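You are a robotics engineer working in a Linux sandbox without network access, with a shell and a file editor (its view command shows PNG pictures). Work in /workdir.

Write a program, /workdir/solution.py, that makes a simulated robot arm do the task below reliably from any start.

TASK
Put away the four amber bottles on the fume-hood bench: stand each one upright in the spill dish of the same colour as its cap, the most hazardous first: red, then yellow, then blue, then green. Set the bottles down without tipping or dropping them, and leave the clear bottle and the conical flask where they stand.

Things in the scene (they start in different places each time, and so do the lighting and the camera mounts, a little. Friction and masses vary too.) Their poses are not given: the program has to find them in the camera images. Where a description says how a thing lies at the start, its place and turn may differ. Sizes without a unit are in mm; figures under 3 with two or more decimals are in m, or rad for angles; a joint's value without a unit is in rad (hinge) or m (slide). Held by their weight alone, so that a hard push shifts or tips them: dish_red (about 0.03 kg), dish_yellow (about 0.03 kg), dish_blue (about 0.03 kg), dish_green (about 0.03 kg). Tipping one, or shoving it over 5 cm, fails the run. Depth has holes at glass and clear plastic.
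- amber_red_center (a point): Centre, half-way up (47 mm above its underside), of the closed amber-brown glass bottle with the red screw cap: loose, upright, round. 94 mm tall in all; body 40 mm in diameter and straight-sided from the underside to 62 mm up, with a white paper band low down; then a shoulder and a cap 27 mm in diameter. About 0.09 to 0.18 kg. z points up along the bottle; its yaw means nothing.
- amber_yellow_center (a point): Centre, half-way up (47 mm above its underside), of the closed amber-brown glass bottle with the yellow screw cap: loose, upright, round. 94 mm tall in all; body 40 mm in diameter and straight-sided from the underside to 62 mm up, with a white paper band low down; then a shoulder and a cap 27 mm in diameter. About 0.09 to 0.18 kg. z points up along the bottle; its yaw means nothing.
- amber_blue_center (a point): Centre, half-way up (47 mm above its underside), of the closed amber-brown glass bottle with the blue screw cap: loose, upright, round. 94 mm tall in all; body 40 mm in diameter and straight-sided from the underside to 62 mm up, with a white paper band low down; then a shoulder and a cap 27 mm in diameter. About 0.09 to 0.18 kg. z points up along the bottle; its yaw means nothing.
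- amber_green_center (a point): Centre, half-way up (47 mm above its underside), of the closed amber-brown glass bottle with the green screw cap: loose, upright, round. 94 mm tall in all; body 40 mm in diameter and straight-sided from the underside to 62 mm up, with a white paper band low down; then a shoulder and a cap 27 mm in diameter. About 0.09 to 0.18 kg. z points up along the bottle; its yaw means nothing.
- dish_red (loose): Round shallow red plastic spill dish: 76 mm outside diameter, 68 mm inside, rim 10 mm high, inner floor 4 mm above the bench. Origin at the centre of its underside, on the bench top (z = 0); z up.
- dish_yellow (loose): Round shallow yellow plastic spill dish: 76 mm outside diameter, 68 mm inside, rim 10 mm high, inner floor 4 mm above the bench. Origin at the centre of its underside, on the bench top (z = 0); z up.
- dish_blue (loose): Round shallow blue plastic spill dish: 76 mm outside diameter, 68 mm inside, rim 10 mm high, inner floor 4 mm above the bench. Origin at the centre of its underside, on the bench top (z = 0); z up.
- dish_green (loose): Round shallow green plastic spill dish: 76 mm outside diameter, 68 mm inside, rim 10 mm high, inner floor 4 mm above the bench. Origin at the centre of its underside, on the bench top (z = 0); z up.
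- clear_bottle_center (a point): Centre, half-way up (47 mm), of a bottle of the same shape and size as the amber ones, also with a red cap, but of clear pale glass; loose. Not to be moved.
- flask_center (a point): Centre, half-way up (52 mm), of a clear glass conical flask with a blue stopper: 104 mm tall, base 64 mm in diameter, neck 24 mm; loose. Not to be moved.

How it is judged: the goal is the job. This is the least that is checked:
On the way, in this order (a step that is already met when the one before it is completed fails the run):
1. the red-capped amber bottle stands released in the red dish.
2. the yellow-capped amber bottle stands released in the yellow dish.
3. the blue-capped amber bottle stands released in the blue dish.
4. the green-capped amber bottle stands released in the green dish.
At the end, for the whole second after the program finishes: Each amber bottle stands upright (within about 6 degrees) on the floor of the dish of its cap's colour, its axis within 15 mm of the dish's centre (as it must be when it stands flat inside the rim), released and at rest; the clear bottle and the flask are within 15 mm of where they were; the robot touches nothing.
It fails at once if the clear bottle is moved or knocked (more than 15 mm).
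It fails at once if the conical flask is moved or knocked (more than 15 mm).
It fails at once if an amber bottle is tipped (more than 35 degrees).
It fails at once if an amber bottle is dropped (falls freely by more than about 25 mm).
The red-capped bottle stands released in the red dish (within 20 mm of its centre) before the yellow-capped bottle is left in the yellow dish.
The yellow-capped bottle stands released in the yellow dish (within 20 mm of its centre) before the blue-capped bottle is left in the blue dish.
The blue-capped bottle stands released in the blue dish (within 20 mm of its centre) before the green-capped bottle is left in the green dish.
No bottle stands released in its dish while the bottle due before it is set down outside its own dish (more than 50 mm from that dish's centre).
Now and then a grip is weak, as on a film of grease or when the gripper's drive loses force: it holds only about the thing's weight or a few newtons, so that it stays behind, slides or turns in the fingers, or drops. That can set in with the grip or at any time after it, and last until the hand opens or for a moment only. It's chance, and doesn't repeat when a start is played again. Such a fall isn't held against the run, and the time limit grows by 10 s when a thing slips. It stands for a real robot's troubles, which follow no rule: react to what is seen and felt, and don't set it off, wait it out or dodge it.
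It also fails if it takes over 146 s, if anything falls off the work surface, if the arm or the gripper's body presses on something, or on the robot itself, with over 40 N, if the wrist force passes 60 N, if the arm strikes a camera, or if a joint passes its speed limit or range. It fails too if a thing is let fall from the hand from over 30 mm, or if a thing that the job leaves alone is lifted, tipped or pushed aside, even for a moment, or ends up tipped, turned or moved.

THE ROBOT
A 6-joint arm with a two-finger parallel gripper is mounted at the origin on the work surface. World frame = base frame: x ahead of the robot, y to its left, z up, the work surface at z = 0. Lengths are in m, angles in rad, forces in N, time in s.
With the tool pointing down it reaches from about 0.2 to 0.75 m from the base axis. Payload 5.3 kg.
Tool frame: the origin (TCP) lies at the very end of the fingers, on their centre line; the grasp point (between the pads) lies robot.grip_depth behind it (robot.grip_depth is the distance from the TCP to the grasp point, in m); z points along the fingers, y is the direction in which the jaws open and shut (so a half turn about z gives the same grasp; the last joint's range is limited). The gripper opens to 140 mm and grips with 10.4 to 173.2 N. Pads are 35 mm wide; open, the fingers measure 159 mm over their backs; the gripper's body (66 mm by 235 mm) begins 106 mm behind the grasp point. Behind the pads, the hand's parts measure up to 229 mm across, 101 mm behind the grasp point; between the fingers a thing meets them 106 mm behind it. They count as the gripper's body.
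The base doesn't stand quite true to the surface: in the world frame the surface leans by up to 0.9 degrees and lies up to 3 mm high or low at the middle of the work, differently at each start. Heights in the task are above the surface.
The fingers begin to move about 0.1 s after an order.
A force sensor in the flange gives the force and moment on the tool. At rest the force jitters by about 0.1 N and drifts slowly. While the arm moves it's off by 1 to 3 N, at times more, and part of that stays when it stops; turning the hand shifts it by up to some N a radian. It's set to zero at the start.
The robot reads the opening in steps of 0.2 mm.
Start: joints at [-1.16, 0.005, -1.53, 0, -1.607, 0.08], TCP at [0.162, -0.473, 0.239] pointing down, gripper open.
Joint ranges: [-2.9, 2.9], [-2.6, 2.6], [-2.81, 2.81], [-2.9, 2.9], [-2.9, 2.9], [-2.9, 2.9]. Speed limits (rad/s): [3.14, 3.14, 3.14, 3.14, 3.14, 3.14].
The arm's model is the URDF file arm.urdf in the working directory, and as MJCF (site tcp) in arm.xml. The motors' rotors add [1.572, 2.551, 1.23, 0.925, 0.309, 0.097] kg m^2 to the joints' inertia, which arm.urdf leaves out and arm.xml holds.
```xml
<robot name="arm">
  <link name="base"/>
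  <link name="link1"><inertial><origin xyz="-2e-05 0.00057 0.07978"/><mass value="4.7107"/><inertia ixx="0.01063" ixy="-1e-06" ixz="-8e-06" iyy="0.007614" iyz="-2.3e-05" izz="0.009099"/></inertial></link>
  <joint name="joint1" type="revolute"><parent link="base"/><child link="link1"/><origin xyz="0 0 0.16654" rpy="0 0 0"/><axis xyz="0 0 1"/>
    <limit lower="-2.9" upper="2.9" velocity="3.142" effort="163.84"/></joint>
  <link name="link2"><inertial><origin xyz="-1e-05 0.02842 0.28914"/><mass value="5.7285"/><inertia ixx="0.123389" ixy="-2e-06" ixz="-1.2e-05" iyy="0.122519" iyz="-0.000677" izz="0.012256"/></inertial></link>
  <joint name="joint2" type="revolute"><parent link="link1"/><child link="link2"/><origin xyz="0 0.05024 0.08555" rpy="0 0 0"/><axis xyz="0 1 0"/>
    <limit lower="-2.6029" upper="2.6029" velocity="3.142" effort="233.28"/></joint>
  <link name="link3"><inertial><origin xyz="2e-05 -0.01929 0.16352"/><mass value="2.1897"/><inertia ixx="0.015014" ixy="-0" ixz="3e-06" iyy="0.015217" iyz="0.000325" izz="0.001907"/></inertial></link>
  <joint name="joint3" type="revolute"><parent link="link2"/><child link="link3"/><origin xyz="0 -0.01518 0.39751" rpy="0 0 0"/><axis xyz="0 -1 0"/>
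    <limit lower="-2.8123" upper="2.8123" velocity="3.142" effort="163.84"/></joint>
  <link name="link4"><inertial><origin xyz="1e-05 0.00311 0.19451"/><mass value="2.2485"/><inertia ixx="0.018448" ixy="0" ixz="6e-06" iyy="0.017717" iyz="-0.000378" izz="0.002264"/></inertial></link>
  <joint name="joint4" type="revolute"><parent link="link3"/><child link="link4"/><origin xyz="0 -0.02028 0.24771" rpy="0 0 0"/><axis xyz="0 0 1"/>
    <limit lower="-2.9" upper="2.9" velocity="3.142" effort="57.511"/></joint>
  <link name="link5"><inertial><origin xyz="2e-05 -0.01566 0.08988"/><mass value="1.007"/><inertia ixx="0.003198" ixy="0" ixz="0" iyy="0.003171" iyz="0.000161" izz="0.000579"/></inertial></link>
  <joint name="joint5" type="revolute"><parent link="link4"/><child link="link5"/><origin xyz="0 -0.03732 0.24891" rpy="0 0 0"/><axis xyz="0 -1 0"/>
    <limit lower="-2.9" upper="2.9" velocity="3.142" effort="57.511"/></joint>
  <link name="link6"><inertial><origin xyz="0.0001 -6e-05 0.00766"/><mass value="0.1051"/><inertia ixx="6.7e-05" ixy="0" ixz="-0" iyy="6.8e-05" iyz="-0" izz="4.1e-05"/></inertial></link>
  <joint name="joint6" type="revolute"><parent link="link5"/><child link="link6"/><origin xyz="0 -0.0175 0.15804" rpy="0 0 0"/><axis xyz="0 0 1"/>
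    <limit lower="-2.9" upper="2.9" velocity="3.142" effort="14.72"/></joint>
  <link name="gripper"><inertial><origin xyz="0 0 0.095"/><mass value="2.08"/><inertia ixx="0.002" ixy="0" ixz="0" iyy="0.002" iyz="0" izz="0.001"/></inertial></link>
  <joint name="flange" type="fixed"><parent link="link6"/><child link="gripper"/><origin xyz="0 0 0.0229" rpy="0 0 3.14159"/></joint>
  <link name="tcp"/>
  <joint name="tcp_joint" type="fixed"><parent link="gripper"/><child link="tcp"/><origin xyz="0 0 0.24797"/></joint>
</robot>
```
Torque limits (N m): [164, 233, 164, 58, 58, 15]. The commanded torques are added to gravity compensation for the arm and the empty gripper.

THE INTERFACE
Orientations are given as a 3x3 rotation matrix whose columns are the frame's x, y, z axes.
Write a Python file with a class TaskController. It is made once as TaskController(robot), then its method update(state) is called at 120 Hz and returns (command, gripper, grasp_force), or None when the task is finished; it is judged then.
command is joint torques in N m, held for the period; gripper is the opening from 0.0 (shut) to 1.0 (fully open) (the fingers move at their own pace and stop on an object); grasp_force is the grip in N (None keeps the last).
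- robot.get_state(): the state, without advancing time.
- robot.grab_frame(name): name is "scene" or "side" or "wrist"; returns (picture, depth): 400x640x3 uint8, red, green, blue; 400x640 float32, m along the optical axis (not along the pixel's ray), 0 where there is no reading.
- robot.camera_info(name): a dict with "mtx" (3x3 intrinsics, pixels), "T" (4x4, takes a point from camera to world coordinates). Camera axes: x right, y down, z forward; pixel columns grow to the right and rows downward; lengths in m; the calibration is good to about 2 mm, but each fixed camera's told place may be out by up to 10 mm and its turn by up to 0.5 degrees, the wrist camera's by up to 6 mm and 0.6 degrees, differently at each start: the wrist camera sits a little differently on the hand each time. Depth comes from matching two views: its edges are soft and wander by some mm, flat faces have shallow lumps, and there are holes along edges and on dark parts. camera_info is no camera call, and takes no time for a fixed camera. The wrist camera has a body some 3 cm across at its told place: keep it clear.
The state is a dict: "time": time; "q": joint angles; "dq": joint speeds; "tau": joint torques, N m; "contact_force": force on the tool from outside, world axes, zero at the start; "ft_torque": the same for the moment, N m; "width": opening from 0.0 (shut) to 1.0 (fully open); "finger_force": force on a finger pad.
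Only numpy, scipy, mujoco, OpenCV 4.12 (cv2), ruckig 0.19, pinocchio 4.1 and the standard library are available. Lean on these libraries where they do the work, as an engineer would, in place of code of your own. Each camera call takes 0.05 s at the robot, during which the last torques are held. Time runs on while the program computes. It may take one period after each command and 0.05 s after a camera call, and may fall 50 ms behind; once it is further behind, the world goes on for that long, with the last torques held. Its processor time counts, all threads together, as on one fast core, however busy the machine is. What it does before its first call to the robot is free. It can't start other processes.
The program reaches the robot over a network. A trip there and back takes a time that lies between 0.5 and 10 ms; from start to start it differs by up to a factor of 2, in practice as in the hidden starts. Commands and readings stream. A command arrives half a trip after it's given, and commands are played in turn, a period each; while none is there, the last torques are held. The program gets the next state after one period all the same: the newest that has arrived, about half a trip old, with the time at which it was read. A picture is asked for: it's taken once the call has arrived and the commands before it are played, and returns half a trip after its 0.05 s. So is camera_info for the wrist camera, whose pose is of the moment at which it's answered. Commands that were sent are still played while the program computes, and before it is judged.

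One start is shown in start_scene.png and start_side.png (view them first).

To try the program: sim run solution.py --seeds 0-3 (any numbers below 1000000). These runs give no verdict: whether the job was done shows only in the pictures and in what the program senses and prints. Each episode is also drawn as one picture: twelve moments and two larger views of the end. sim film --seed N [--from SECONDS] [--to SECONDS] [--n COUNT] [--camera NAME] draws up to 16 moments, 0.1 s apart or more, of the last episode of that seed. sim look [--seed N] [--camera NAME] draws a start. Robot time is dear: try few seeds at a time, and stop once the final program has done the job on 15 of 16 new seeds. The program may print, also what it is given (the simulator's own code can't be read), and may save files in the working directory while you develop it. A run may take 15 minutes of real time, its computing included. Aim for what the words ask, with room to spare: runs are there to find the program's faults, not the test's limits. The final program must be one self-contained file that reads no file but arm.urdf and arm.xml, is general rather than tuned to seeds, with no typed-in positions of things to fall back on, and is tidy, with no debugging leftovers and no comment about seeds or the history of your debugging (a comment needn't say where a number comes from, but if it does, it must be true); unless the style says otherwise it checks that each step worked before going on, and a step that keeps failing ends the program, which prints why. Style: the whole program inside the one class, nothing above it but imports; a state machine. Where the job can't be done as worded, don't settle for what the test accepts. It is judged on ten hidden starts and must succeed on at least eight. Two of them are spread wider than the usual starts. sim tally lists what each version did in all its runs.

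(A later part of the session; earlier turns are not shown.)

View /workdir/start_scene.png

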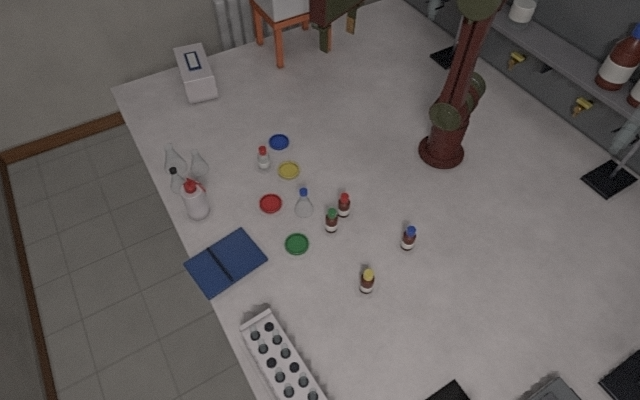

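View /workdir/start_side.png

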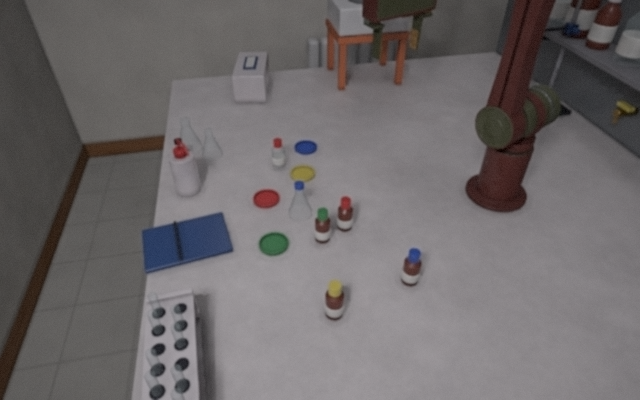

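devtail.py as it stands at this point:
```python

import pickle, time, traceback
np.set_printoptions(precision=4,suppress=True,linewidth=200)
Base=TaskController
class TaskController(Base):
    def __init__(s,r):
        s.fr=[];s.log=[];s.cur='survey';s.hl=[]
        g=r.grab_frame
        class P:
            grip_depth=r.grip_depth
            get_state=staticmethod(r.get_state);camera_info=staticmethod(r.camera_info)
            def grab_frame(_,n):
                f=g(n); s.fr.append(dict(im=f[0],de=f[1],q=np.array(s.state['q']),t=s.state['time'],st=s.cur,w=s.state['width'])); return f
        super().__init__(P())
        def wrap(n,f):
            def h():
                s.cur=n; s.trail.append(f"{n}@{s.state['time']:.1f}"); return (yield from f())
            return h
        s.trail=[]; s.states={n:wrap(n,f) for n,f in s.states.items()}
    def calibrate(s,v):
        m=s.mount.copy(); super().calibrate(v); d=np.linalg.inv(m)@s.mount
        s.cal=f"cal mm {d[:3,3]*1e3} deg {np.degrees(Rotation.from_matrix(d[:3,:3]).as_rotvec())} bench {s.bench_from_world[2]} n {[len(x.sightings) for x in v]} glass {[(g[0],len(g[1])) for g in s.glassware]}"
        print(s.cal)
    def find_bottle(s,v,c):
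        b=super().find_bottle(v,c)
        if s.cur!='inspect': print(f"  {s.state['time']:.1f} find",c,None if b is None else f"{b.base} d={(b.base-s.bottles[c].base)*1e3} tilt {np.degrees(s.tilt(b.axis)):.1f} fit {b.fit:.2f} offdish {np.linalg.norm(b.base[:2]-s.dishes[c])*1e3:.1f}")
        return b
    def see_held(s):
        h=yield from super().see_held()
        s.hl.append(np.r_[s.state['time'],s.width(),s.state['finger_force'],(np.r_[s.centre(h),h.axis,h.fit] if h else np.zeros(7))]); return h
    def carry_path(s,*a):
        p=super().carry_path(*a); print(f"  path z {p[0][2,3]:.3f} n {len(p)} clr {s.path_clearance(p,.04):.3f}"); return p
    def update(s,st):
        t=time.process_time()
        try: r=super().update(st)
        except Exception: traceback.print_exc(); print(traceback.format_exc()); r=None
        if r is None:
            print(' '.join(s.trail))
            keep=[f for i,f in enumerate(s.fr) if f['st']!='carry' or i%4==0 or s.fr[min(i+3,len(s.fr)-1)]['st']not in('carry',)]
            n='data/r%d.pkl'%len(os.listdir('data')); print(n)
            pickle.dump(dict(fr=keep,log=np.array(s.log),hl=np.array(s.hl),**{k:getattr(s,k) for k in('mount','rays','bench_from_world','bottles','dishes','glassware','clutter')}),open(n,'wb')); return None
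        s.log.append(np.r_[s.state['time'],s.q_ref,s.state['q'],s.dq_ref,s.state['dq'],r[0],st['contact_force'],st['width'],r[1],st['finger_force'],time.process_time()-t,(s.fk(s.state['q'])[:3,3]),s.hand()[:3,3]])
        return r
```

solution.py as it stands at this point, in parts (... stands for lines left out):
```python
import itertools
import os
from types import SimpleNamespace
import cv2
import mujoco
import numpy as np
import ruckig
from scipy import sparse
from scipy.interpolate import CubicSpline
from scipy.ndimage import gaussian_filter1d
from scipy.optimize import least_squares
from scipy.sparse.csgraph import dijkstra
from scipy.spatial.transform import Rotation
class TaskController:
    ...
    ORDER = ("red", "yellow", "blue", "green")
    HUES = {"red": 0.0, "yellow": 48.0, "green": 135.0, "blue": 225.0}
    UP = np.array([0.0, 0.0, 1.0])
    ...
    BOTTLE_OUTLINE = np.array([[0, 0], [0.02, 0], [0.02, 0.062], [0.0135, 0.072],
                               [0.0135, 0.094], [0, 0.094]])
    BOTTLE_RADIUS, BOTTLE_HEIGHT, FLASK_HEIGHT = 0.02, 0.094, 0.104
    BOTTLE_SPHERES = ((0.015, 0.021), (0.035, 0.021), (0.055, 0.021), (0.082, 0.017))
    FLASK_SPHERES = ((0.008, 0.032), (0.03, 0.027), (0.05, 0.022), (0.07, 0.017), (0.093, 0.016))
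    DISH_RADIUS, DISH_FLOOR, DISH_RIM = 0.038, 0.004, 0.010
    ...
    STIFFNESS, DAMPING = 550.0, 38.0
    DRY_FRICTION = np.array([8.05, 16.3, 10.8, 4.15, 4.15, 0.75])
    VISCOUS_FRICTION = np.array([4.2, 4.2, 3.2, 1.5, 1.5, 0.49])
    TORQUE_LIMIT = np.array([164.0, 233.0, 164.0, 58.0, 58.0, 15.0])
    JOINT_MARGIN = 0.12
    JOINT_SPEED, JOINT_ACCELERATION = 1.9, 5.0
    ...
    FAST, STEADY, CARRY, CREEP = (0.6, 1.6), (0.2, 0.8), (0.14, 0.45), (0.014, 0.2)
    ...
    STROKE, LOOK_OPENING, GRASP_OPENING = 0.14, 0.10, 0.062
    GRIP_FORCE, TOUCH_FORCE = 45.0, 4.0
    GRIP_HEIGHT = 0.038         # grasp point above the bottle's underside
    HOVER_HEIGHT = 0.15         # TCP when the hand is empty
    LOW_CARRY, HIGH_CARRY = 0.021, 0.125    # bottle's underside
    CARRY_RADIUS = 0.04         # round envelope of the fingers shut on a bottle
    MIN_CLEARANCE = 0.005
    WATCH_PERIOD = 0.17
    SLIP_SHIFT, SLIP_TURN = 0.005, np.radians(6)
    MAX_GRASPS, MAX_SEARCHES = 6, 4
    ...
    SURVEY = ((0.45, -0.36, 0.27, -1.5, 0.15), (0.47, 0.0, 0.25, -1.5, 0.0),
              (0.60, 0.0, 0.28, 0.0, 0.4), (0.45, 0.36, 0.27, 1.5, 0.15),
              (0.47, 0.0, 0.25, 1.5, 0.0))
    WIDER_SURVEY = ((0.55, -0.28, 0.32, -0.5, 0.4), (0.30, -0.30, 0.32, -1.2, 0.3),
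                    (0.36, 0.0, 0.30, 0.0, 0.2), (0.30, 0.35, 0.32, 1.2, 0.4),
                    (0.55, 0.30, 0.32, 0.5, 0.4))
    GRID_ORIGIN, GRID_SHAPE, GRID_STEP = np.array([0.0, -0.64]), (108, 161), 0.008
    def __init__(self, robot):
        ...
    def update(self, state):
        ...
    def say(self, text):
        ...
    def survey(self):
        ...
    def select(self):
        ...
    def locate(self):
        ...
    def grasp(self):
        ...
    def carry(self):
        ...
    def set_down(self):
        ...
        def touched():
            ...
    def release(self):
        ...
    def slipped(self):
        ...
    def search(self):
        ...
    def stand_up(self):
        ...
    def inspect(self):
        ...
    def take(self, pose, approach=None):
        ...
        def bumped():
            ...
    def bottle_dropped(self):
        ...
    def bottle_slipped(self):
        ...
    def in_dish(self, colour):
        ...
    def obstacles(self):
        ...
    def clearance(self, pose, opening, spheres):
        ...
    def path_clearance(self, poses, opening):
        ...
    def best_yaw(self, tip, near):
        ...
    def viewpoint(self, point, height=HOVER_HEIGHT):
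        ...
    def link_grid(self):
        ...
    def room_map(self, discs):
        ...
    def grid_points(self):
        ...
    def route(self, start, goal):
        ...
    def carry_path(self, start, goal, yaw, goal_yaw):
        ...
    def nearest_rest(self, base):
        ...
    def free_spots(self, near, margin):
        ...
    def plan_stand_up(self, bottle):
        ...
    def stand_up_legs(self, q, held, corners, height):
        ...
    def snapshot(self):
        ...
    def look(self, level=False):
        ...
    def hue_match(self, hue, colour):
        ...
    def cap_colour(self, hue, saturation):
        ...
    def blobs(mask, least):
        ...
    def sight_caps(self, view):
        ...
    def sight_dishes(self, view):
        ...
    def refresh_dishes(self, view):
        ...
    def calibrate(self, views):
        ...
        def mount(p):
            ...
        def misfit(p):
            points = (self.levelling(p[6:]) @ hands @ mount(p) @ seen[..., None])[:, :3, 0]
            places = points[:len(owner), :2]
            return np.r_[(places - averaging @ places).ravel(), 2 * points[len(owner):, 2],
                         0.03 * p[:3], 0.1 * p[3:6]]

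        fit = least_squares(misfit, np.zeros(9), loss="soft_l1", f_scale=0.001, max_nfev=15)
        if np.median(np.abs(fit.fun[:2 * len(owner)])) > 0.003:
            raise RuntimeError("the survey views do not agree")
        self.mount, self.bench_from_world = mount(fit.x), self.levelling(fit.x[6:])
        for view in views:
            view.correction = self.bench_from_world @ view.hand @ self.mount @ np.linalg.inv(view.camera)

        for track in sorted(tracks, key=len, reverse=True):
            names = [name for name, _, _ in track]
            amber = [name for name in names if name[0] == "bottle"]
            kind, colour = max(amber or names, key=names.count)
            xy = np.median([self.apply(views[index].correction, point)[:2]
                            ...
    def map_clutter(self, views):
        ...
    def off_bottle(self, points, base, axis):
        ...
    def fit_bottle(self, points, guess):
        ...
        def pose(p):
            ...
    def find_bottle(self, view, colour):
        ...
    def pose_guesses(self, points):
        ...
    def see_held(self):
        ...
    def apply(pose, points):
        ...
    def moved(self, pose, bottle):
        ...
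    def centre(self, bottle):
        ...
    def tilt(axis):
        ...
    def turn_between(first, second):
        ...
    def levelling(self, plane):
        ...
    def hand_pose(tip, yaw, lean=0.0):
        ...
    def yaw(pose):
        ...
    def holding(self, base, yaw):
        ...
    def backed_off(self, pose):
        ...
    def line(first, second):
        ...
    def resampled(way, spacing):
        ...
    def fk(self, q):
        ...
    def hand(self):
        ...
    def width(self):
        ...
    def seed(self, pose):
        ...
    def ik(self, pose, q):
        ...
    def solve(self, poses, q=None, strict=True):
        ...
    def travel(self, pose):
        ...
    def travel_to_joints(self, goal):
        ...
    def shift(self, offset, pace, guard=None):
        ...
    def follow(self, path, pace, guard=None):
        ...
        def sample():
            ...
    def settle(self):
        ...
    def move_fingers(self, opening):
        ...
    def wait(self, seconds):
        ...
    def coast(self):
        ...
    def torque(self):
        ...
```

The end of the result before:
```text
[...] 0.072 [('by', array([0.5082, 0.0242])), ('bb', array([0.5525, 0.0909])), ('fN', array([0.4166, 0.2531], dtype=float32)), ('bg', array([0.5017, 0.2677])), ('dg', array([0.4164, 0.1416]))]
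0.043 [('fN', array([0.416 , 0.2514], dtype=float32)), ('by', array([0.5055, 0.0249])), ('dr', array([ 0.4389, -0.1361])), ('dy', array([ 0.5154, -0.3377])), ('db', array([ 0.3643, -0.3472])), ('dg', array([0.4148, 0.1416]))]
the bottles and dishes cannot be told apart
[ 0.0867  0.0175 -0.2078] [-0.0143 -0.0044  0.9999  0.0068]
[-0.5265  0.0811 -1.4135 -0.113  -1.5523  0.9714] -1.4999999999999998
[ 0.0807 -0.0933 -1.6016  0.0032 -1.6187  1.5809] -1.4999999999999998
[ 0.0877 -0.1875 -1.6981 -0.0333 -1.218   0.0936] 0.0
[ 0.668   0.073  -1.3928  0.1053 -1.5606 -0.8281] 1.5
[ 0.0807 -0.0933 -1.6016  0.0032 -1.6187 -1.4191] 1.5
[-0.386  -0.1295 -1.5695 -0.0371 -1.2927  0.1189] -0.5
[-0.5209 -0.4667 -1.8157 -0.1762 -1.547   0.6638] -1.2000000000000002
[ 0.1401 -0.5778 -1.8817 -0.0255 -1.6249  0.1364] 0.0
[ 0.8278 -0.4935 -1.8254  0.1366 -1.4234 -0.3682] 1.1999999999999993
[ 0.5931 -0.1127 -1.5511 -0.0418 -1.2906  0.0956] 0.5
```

```bash
cd /workdir; python - <<'E'
s=open('solution.py').read()
s=s.replace("""            amber = [name for name in names if name[0] == "bottle"]
            kind, colour = max(amber or names, key=names.count)
""","""            telling = [name for name in names if name[0] != "clear"]     # a part view can pass for clear
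            kind, colour = max(telling or names, key=names.count)
""")
open('solution.py','w').write(s)
E
cat solution.py devtail.py > dev.py; time sim run dev.py --seeds 3-3
```

```text
seed 3: stopped at 62.53 s: the program stopped with an error, or used up its computing time (62.53 s)
  peaks (forces smoothed over 0.04 s; joint_speed as a share of its limit): {'wrist_N': 9.6, 'joint_speed': 0.61}
  printed:
    Traceback (most recent call last):
      File "/workdir/dev.py", line 1078, in update
        pickle.dump(dict(fr=keep,log=np.array(s.log),hl=np.array(s.hl),**{k:getattr(s,k) for k in('mount','rays','bench_from_world','bottles','dishes','glassware','clutter')}),open(n,'wb')); return None
        ~~~~~~~~~~~^^^^^^^^^^^^^^^^^^^^^^^^^^^^^^^^^^^^^^^^^^^^^^^^^^^^^^^^^^^^^^^^^^^^^^^^^^^^^^^^^^^^^^^^^^^^^^^^^^^^^^^^^^^^^^^^^^^^^^^^^^^^^^^^^^^^^^^^^^^^^^^^^^^^^^^^^^^^^^^^^^^^^^^^^^
    OSError: [Errno 27] File too large
    cal mm [-1.3536  0.6741  4.0023] deg [0.1393 0.2866 0.1495] bench [-0.0145 -0.0043  0.9999  0.0105] n [2, 4, 2, 0, 6, 2, 4, 9] glass [(array([ 0.6473, -0.1071]), 4), (array([ 0.0435, -0.0137]), 4), (array([ 0.0371, -0.739 ]), 5), (array([0.4166, 0.2536]), 5)]
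      11.6 find red [ 0.69    0.1791 -0.0004] d=[-1.5818 -0.1055 -0.3714] tilt 1.4 fit 0.99 offdish 402.2
      path z 0.047 n 46 clr 0.037
      21.1 find red [ 0.4383 -0.1346  0.0036] d=[-1.0018  0.8551 -0.3547] tilt 0.6 fit 1.00 offdish 1.3
    [ 21.1 s] red bottle stands in its dish
      22.1 find yellow [ 0.5046  0.0246 -0.0003] d=[-1.6474 -0.3575 -0.2654] tilt 0.8 fit 1.00 offdish 366.4
      path z 0.047 n 42 clr 0.039
      31.1 find yellow [ 0.5161 -0.34    0.0036] d=[-0.6791  1.5258  0.4068] tilt 1.2 fit 1.00 offdish 1.7
    [ 31.1 s] yellow bottle stands in its dish
      32.5 find blue [ 0.5477  0.0939 -0.0003] d=[-3.4581  0.3275 -0.305 ] tilt 1.6 fit 1.00 offdish 480.8
      path z 0.047 n 55 clr 0.045
    [ 35.3 s] blue bottle slipped in the fingers
      40.2 find blue [ 0.5515  0.0966 -0.0004] d=[ 0.4448 -3.764   2.5678] tilt 0.2 fit 1.00 offdish 484.8
      path z 0.047 n 56 clr 0.045
      50.2 find blue [ 0.3616 -0.3472  0.0036] d=[-1.9848  3.0508  0.1486] tilt 2.8 fit 0.99 offdish 3.7
    [ 50.2 s] blue bottle stands in its dish
      52.0 find green [ 0.4987  0.2701 -0.0005] d=[-1.416   0.3892 -0.4572] tilt 1.0 fit 1.00 offdish 152.4
      path z 0.047 n 27 clr 0.040
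      60.2 find green [0.4136 0.1439 0.0036] d=[-1.9224  1.5203  0.1846] tilt 1.8 fit 0.99 offdish 2.5
    [ 60.2 s] green bottle stands in its dish
    [ 62.5 s] all four bottles stand in their dishes
    select@10.1 locate@10.2 grasp@11.6 carry@14.0 set_down@18.3 release@19.6 locate@21.1 select@21.1 locate@21.2 grasp@22.1 carry@24.3 set_down@28.2 release@29.6 locate@31.1 select@31.1 locate@31.1 grasp@32.5 carry@34.7 slipped@35.3 set_down@36.3 release@38.0 locate@39.5 grasp@40.2 carry@42.4 set_down@47.3 release@48.7 locate@50.2 select@50.2 locate@50.2 grasp@52.0 carry@54.5 set_down@57.4 release@58.7 locate@60.2 select@60.2 inspect@60.3
    data/r3.pkl
seed 3 drawn, picture: /workdir/pics/film_4_3.png
1 run

real	1m19.520s
user	0m0.019s
sys	0m0.011s
```

```bash
cd /workdir; ls -la data; rm data/r3.pkl; wc -l solution.py; python - <<'E'
s=open('devtail.py').read()
s=s.replace("n='data/r%d.pkl'%len(os.listdir('data')); print(n)","n='data/r%d'%len(os.listdir('data')); print(n); os.mkdir(n)\n            for i,f in enumerate(keep): pickle.dump(dict(f,de=(f['de']*1e4).clip(0,65000).astype(np.uint16)),open(n+'/%03d.pkl'%i,'wb'))")
s=s.replace("fr=keep,","").replace("open(n,'wb'))","open(n+'/run.pk','wb'))")
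open('devtail.py','w').write(s)
E
cat solution.py devtail.py > dev.py; time sim run dev.py --seeds 4-5
```

View /workdir/pics/film_4_3.png

```text
total 114180
drwxr-xr-x 2 agent agent     4096 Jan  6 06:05 .
drwxr-xr-x 4 agent agent     4096 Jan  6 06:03 ..
-rw-r--r-- 1 agent agent 16599435 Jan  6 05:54 p0.pkl
-rw-r--r-- 1 agent agent 16599435 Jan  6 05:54 p1.pkl
-rw-r--r-- 1 agent agent 16599812 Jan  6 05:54 p2.pkl
-rw-r--r-- 1 agent agent 67108864 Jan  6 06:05 r3.pkl
1037 solution.py
seed 4: ran (56.19 s, 0.12 s of it while the program computed)
  peaks (forces smoothed over 0.04 s; joint_speed as a share of its limit): {'wrist_N': 5.85, 'joint_speed': 0.61}
  printed:
    cal mm [ 0.0494  3.4879 -6.1399] deg [0.1447 0.0636 0.4728] bench [ 0.0092  0.0026  1.     -0.0095] n [1, 4, 5, 1, 6, 2, 4] glass [(array([0.4394, 0.177 ]), 4), (array([ 0.0395, -0.012 ]), 4), (array([ 0.036 , -0.7405]), 5)]
      10.3 find red [ 0.584  -0.0714 -0.0001] d=[ 0.6772  0.4241 -0.14  ] tilt 1.0 fit 1.00 offdish 190.5
      path z 0.047 n 23 clr 0.045
      18.2 find red [0.5157 0.1046 0.0038] d=[ 1.7894 -1.1968  0.0029] tilt 2.4 fit 0.99 offdish 2.1
    [ 18.2 s] red bottle stands in its dish
      19.3 find yellow [ 0.5816  0.2965 -0.    ] d=[-1.6007 -0.08   -0.0273] tilt 1.4 fit 1.00 offdish 707.1
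      path z 0.047 n 82 clr 0.048
      31.4 find yellow [ 0.4216 -0.3917  0.0039] d=[-1.4858  0.892  -0.1422] tilt 1.1 fit 0.99 offdish 1.8
    [ 31.4 s] yellow bottle stands in its dish
      32.3 find blue [ 0.5028 -0.2494 -0.0002] d=[-0.8144 -0.7016 -0.2374] tilt 0.5 fit 0.99 offdish 373.5
      path z 0.047 n 45 clr 0.040
      41.8 find blue [0.6736 0.0838 0.0037] d=[1.6232 0.1228 0.3172] tilt 2.1 fit 1.00 offdish 1.6
    [ 41.8 s] blue bottle stands in its dish
      42.5 find green [ 0.6728 -0.0139 -0.0001] d=[-1.5658 -0.0826 -0.1407] tilt 0.3 fit 1.00 offdish 187.6
      path z 0.047 n 23 clr 0.040
      50.3 find green [ 0.5923 -0.1841  0.0039] d=[ 0.426  -1.0092  0.0988] tilt 1.0 fit 0.99 offdish 1.1
    [ 50.3 s] green bottle stands in its dish
    [ 54.8 s] all four bottles stand in their dishes
    select@8.9 locate@9.0 grasp@10.3 carry@12.8 set_down@15.4 release@16.8 locate@18.2 select@18.2 locate@18.3 grasp@19.3 carry@21.8 set_down@28.6 release@29.9 locate@31.4 select@31.4 locate@31.5 grasp@32.3 carry@34.7 set_down@38.9 release@40.3 locate@41.8 select@41.8 locate@41.8 grasp@42.5 carry@44.9 set_down@47.5 release@48.9 locate@50.3 select@50.3 inspect@50.4
    data/r3
seed 5: ran (82.58 s, 0.07 s of it while the program computed)
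  peaks (forces smoothed over 0.04 s; joint_speed as a share of its limit): {'wrist_N': 8.35, 'joint_speed': 0.61}
  printed:
    cal mm [-1.7001  4.4937  0.3229] deg [-0.0475  0.0555 -0.2688] bench [ 0.0005 -0.013   0.9999  0.0038] n [0, 5, 5, 2, 5, 3, 4] glass [(array([ 0.6265, -0.1136]), 4), (array([ 0.4461, -0.1793]), 5), (array([ 0.0352, -0.7433]), 5)]
      11.1 find red [0.5638 0.3406 0.0004] d=[-0.8141 -0.5253  0.3807] tilt 0.9 fit 1.00 offdish 265.3
      path z 0.047 n 31 clr 0.067
      19.5 find red [0.6494 0.0914 0.0046] d=[-1.0297  1.6378  0.4366] tilt 0.8 fit 0.99 offdish 1.9
    [ 19.5 s] red bottle stands in its dish
      20.9 find yellow [ 0.5149 -0.3061  0.0007] d=[-2.4001  1.3587  0.6918] tilt 0.9 fit 1.00 offdish 538.9
      path z 0.047 n 102 clr 0.040
    [ 23.7 s] yellow bottle slipped in the fingers
      28.5 find yellow [ 0.5151 -0.3093  0.0007] d=[7.4028 6.2389 3.7022] tilt 1.1 fit 1.00 offdish 542.0
      path z 0.047 n 102 clr 0.040
      41.7 find yellow [0.6693 0.2115 0.0047] d=[0.4704 1.1873 0.5345] tilt 1.7 fit 0.99 offdish 1.3
    [ 41.7 s] yellow bottle stands in its dish
      43.1 find blue [ 0.643  -0.1933  0.0006] d=[-2.5474  1.5443  0.5567] tilt 0.8 fit 1.00 offdish 297.7
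      path z 0.047 n 84 clr 0.039
    [ 45.9 s] blue bottle slipped in the fingers
      50.8 find blue [ 0.6456 -0.1958  0.0005] d=[-8.1786 -0.7173  3.5306] tilt 1.8 fit 1.00 offdish 301.0
      path z 0.047 n 84 clr 0.040
      62.8 find blue [0.5247 0.0801 0.0043] d=[-1.581  -0.4479 -0.0445] tilt 1.0 fit 1.00 offdish 1.7
    [ 62.8 s] blue bottle stands in its dish
      63.8 find green [ 0.4321 -0.0981  0.0006] d=[-0.5141  1.6436  0.6075] tilt 1.4 fit 0.99 offdish 302.8
      path z 0.047 n 37 clr 0.038
    [ 66.6 s] green bottle slipped in the fingers
      69.4 find green [ 0.4313 -0.0973  0.0005] d=[-0.4357  1.8627  0.4558] tilt 1.3 fit 0.99 offdish 302.2
      path z 0.047 n 37 clr 0.038
      78.1 find green [0.5058 0.196  0.0045] d=[1.73   0.0603 0.4829] tilt 1.4 fit 0.99 offdish 1.7
    [ 78.1 s] green bottle stands in its dish
    [ 81.2 s] all four bottles stand in their dishes
    select@8.9 locate@9.0 grasp@11.1 carry@13.5 set_down@16.7 release@18.0 locate@19.5 select@19.5 locate@19.6 grasp@20.9 carry@23.1 slipped@23.7 set_down@24.6 release@26.3 locate@27.9 grasp@28.5 carry@30.7 set_down@38.9 release@40.3 locate@41.7 select@41.7 locate@41.8 grasp@43.1 carry@45.3 slipped@45.9 set_down@46.8 release@48.6 locate@50.1 grasp@50.8 carry@53.0 set_down@60.0 release@61.3 locate@62.8 select@62.8 locate@62.8 grasp@63.8 carry@66.2 slipped@66.6 set_down@66.9 release@67.7 locate@69.2 grasp@69.4 carry@71.7 set_down@75.3 release@76.6 locate@78.1 select@78.1 inspect@78.2
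    data/r4
seed 4 drawn, picture: /workdir/pics/film_6_4.png
seed 5 drawn, picture: /workdir/pics/film_6_5.png
2 run

real	2m3.105s
user	0m0.025s
sys	0m0.020s
```

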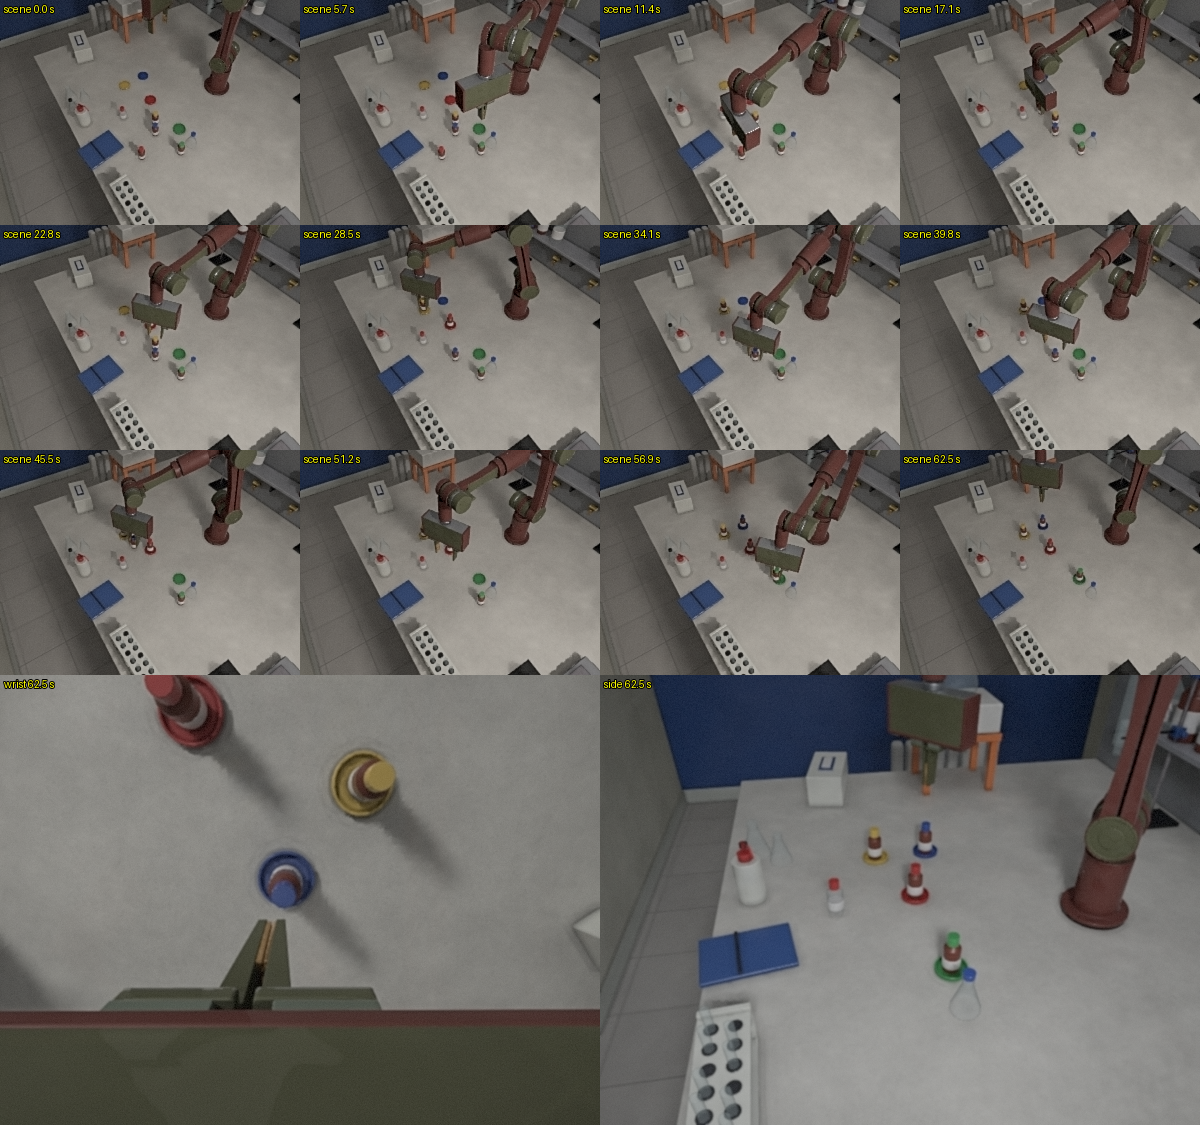

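```bash
cd /workdir; cat > an.py <<'E'
import pickle,numpy as np,sys,glob,cv2
np.set_printoptions(precision=4,suppress=True,linewidth=200)
D=pickle.load(open(sys.argv[1]+'/run.pk','rb'));L=D['log'];t0,t1=map(float,sys.argv[2:4])
for h in D['hl']:
    if t0<h[0]<t1:
        l=L[np.searchsorted(L[:,0],h[0])-1]; print(h[:1].round(2),(h[1]*1e3).round(1),h[2].round(1),(h[3:6]*1e3).round(1),np.degrees(h[6:8]).round(1),h[9].round(2),'tcp',l[38:41],'F',l[31:34].round(1))
e=(L[:,38:41]-L[:,41:44])*1e3
print('track',np.percentile(np.linalg.norm(e,axis=1),[50,90,99,100]),'q',abs(L[:,1:7]-L[:,7:13]).max(0),'cpu',np.percentile(L[:,37],[50,90,99,100]))
F=[pickle.load(open(f,'rb')) for f in sorted(glob.glob(sys.argv[1]+'/*.pkl'))];F=[f for f in F if t0<f['t']<t1]
F=F[::max(1,(len(F)+8)//9)][:9];I=[]
for f in F:
    im=f['im'][...,::-1].copy();cv2.putText(im,f"{f['t']:.2f} {f['st']}",(5,390),0,.7,(0,255,255),2);I.append(im)
I+=[I[0]*0]*(-len(I)%3);cv2.imwrite('m.png',np.vstack([np.hstack(I[i:i+3]) for i in range(0,len(I),3)]))
E
python an.py data/r4 44 47;python an.py data/r4 65 68; python an.py data/r4 22 34
```

View /workdir/m.png

```text
[45.28] 39.8 2.4 [  0.3   0.5 -19.8] [-0.3 -0.4] 1.0 tcp [ 0.6428 -0.1946  0.028 ] F [-0.7 -0.6 -0.3]
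[45.46] 39.8 2.4 [  0.3   0.1 -19.4] [-0.2 -0.3] 1.0 tcp [ 0.6431 -0.1946  0.0281] F [-1.  -0.5 -2. ]
[45.63] 39.8 2.4 [ 0.2  0.6 -9.8] [ 0.3 -0.7] 1.0 tcp [ 0.6435 -0.1946  0.0373] F [-0.2 -0.2 -0.3]
[45.87] 39.8 2.4 [ -4.5   2.9 -26.9] [-12.7  14.5] 0.62 tcp [ 0.6435 -0.1945  0.0445] F [-0.4 -0.4 -0.6]
track [0.8255 1.2173 1.8655 2.7425] q [0.0015 0.0045 0.0039 0.0017 0.0068 0.004 ] cpu [0.     0.0004 0.025  0.193 ]
[66.19] 39.1 45.0 [ -0.    0.2 -20.2] [-0.1  0.1] 0.83 tcp [ 0.4327 -0.0998  0.0276] F [ 0.4 -0.2  0.5]
[66.38] 39.1 45.0 [ -1.6   0.5 -20.8] [ 6.4 -4.9] 0.73 tcp [ 0.4328 -0.0998  0.0278] F [ 0.9 -0.4 -3.5]
[66.63] 39.1 45.0 [  0.2   0.7 -20.1] [ 0.1 -0.6] 0.85 tcp [ 0.4328 -0.0997  0.0335] F [-0.6 -0.1 -3. ]
track [0.8255 1.2173 1.8655 2.7425] q [0.0015 0.0045 0.0039 0.0017 0.0068 0.004 ] cpu [0.     0.0004 0.025  0.193 ]
[23.08] 39.8 5.6 [  0.2   0.3 -20. ] [-0.3 -0.1] 1.0 tcp [ 0.5144 -0.3071  0.028 ] F [-0.2 -0.3 -0.4]
[23.26] 39.8 5.5 [  0.1   0.1 -19.6] [ 0.1 -0.4] 1.0 tcp [ 0.5146 -0.3072  0.0281] F [-0.7 -0.2 -1.6]
[23.43] 39.8 5.5 [ 0.3  0.4 -9.9] [-0.1 -0.6] 1.0 tcp [ 0.5148 -0.3072  0.0374] F [ 0.5 -0.7 -0.8]
[23.67] 39.8 5.5 [ -4.1  -2.8 -27.5] [-11.3 -15.5] 0.62 tcp [ 0.5148 -0.307   0.0445] F [ 0.1 -0.5 -1. ]
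[30.72] 39.1 45.0 [  0.7   0.  -19.9] [-0.  -0.1] 1.0 tcp [ 0.5147 -0.3109  0.028 ] F [-0.1 -0.5  0.4]
[30.91] 39.1 45.0 [  0.8   0.2 -19.9] [-0.5  0.7] 1.0 tcp [ 0.5149 -0.311   0.0282] F [-0.7 -0.3 -2.2]
[31.08] 39.1 45.0 [  0.6   0.4 -20. ] [-0.2 -0.4] 1.0 tcp [ 0.5152 -0.311   0.0374] F [-0.2 -0.3 -1.1]
[31.26] 39.1 45.0 [  0.6   0.2 -20. ] [-0.1  0.2] 1.0 tcp [ 0.515  -0.3107  0.0463] F [-0.5 -0.6 -0.6]
[31.43] 39.1 45.0 [  0.6   0.3 -20. ] [-0.3  0. ] 1.0 tcp [ 0.5149 -0.3107  0.0464] F [-0.6 -0.2 -2. ]
[31.61] 39.1 45.0 [  0.5   0.3 -19.9] [-0.2 -0.5] 1.0 tcp [ 0.5113 -0.3092  0.0469] F [ 0.7 -0.8 -1.9]
[31.78] 39.1 45.0 [  0.7   0.1 -20. ] [-0.1  0.4] 1.0 tcp [ 0.4947 -0.3057  0.0468] F [ 0.7 -1.1 -1.8]
[31.96] 39.1 45.0 [  0.6   0.6 -20.1] [ 0.1 -0.3] 1.0 tcp [ 0.4706 -0.3039  0.0469] F [ 1.6 -0.5 -2. ]
[32.13] 39.1 45.0 [  0.4   0.4 -20.2] [0.2 0. ] 1.0 tcp [ 0.4461 -0.3034  0.0469] F [-0.2 -0.8 -2. ]
[32.31] 39.1 45.0 [  0.7   0.6 -19.9] [-0.3 -0. ] 1.0 tcp [ 0.4218 -0.3005  0.047 ] F [ 0.5 -0.1 -1.1]
[32.48] 39.1 45.0 [  0.5   0.2 -19.9] [-0.  -0.4] 1.0 tcp [ 0.3994 -0.2909  0.047 ] F [-0.3 -1.  -1.2]
[32.66] 39.1 45.0 [  0.7   0.  -20. ] [-0.3 -0.2] 1.0 tcp [ 0.3795 -0.2756  0.0471] F [-0.  -0.6 -1.4]
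[32.83] 39.1 45.0 [  0.6   0.4 -20. ] [-0.1 -0.5] 1.0 tcp [ 0.3622 -0.2586  0.0472] F [ 0.4 -1.2 -2.4]
[33.01] 39.1 45.0 [  0.6   0.1 -20. ] [-0.2  0.3] 1.0 tcp [ 0.3462 -0.242   0.0471] F [-0.3 -0.1 -1.4]
[33.18] 39.1 45.0 [  0.8   0.  -20. ] [-0.3  0.3] 1.0 tcp [ 0.3305 -0.2231  0.0472] F [-0.5 -0.6 -1.6]
[33.36] 39.1 45.0 [  0.5   0.1 -20.2] [-0.   0.1] 1.0 tcp [ 0.3218 -0.2003  0.0473] F [-1.8 -0.7 -1.7]
[33.53] 39.1 45.0 [  0.6   0.  -20. ] [-0.2  0.2] 1.0 tcp [ 0.3202 -0.176   0.0474] F [-1.1 -0.9 -1.2]
[33.71] 39.1 45.0 [  0.5   0.2 -20. ] [-0.  -0.5] 1.0 tcp [ 0.3201 -0.1516  0.0474] F [ 0.6 -0.7 -1.4]
[33.88] 39.1 45.0 [  0.7   0.3 -20. ] [-0.3 -0.1] 1.0 tcp [ 0.3202 -0.1271  0.0475] F [-0.8 -1.7 -1.4]
track [0.8255 1.2173 1.8655 2.7425] q [0.0015 0.0045 0.0039 0.0017 0.0068 0.004 ] cpu [0.     0.0004 0.025  0.193 ]
```

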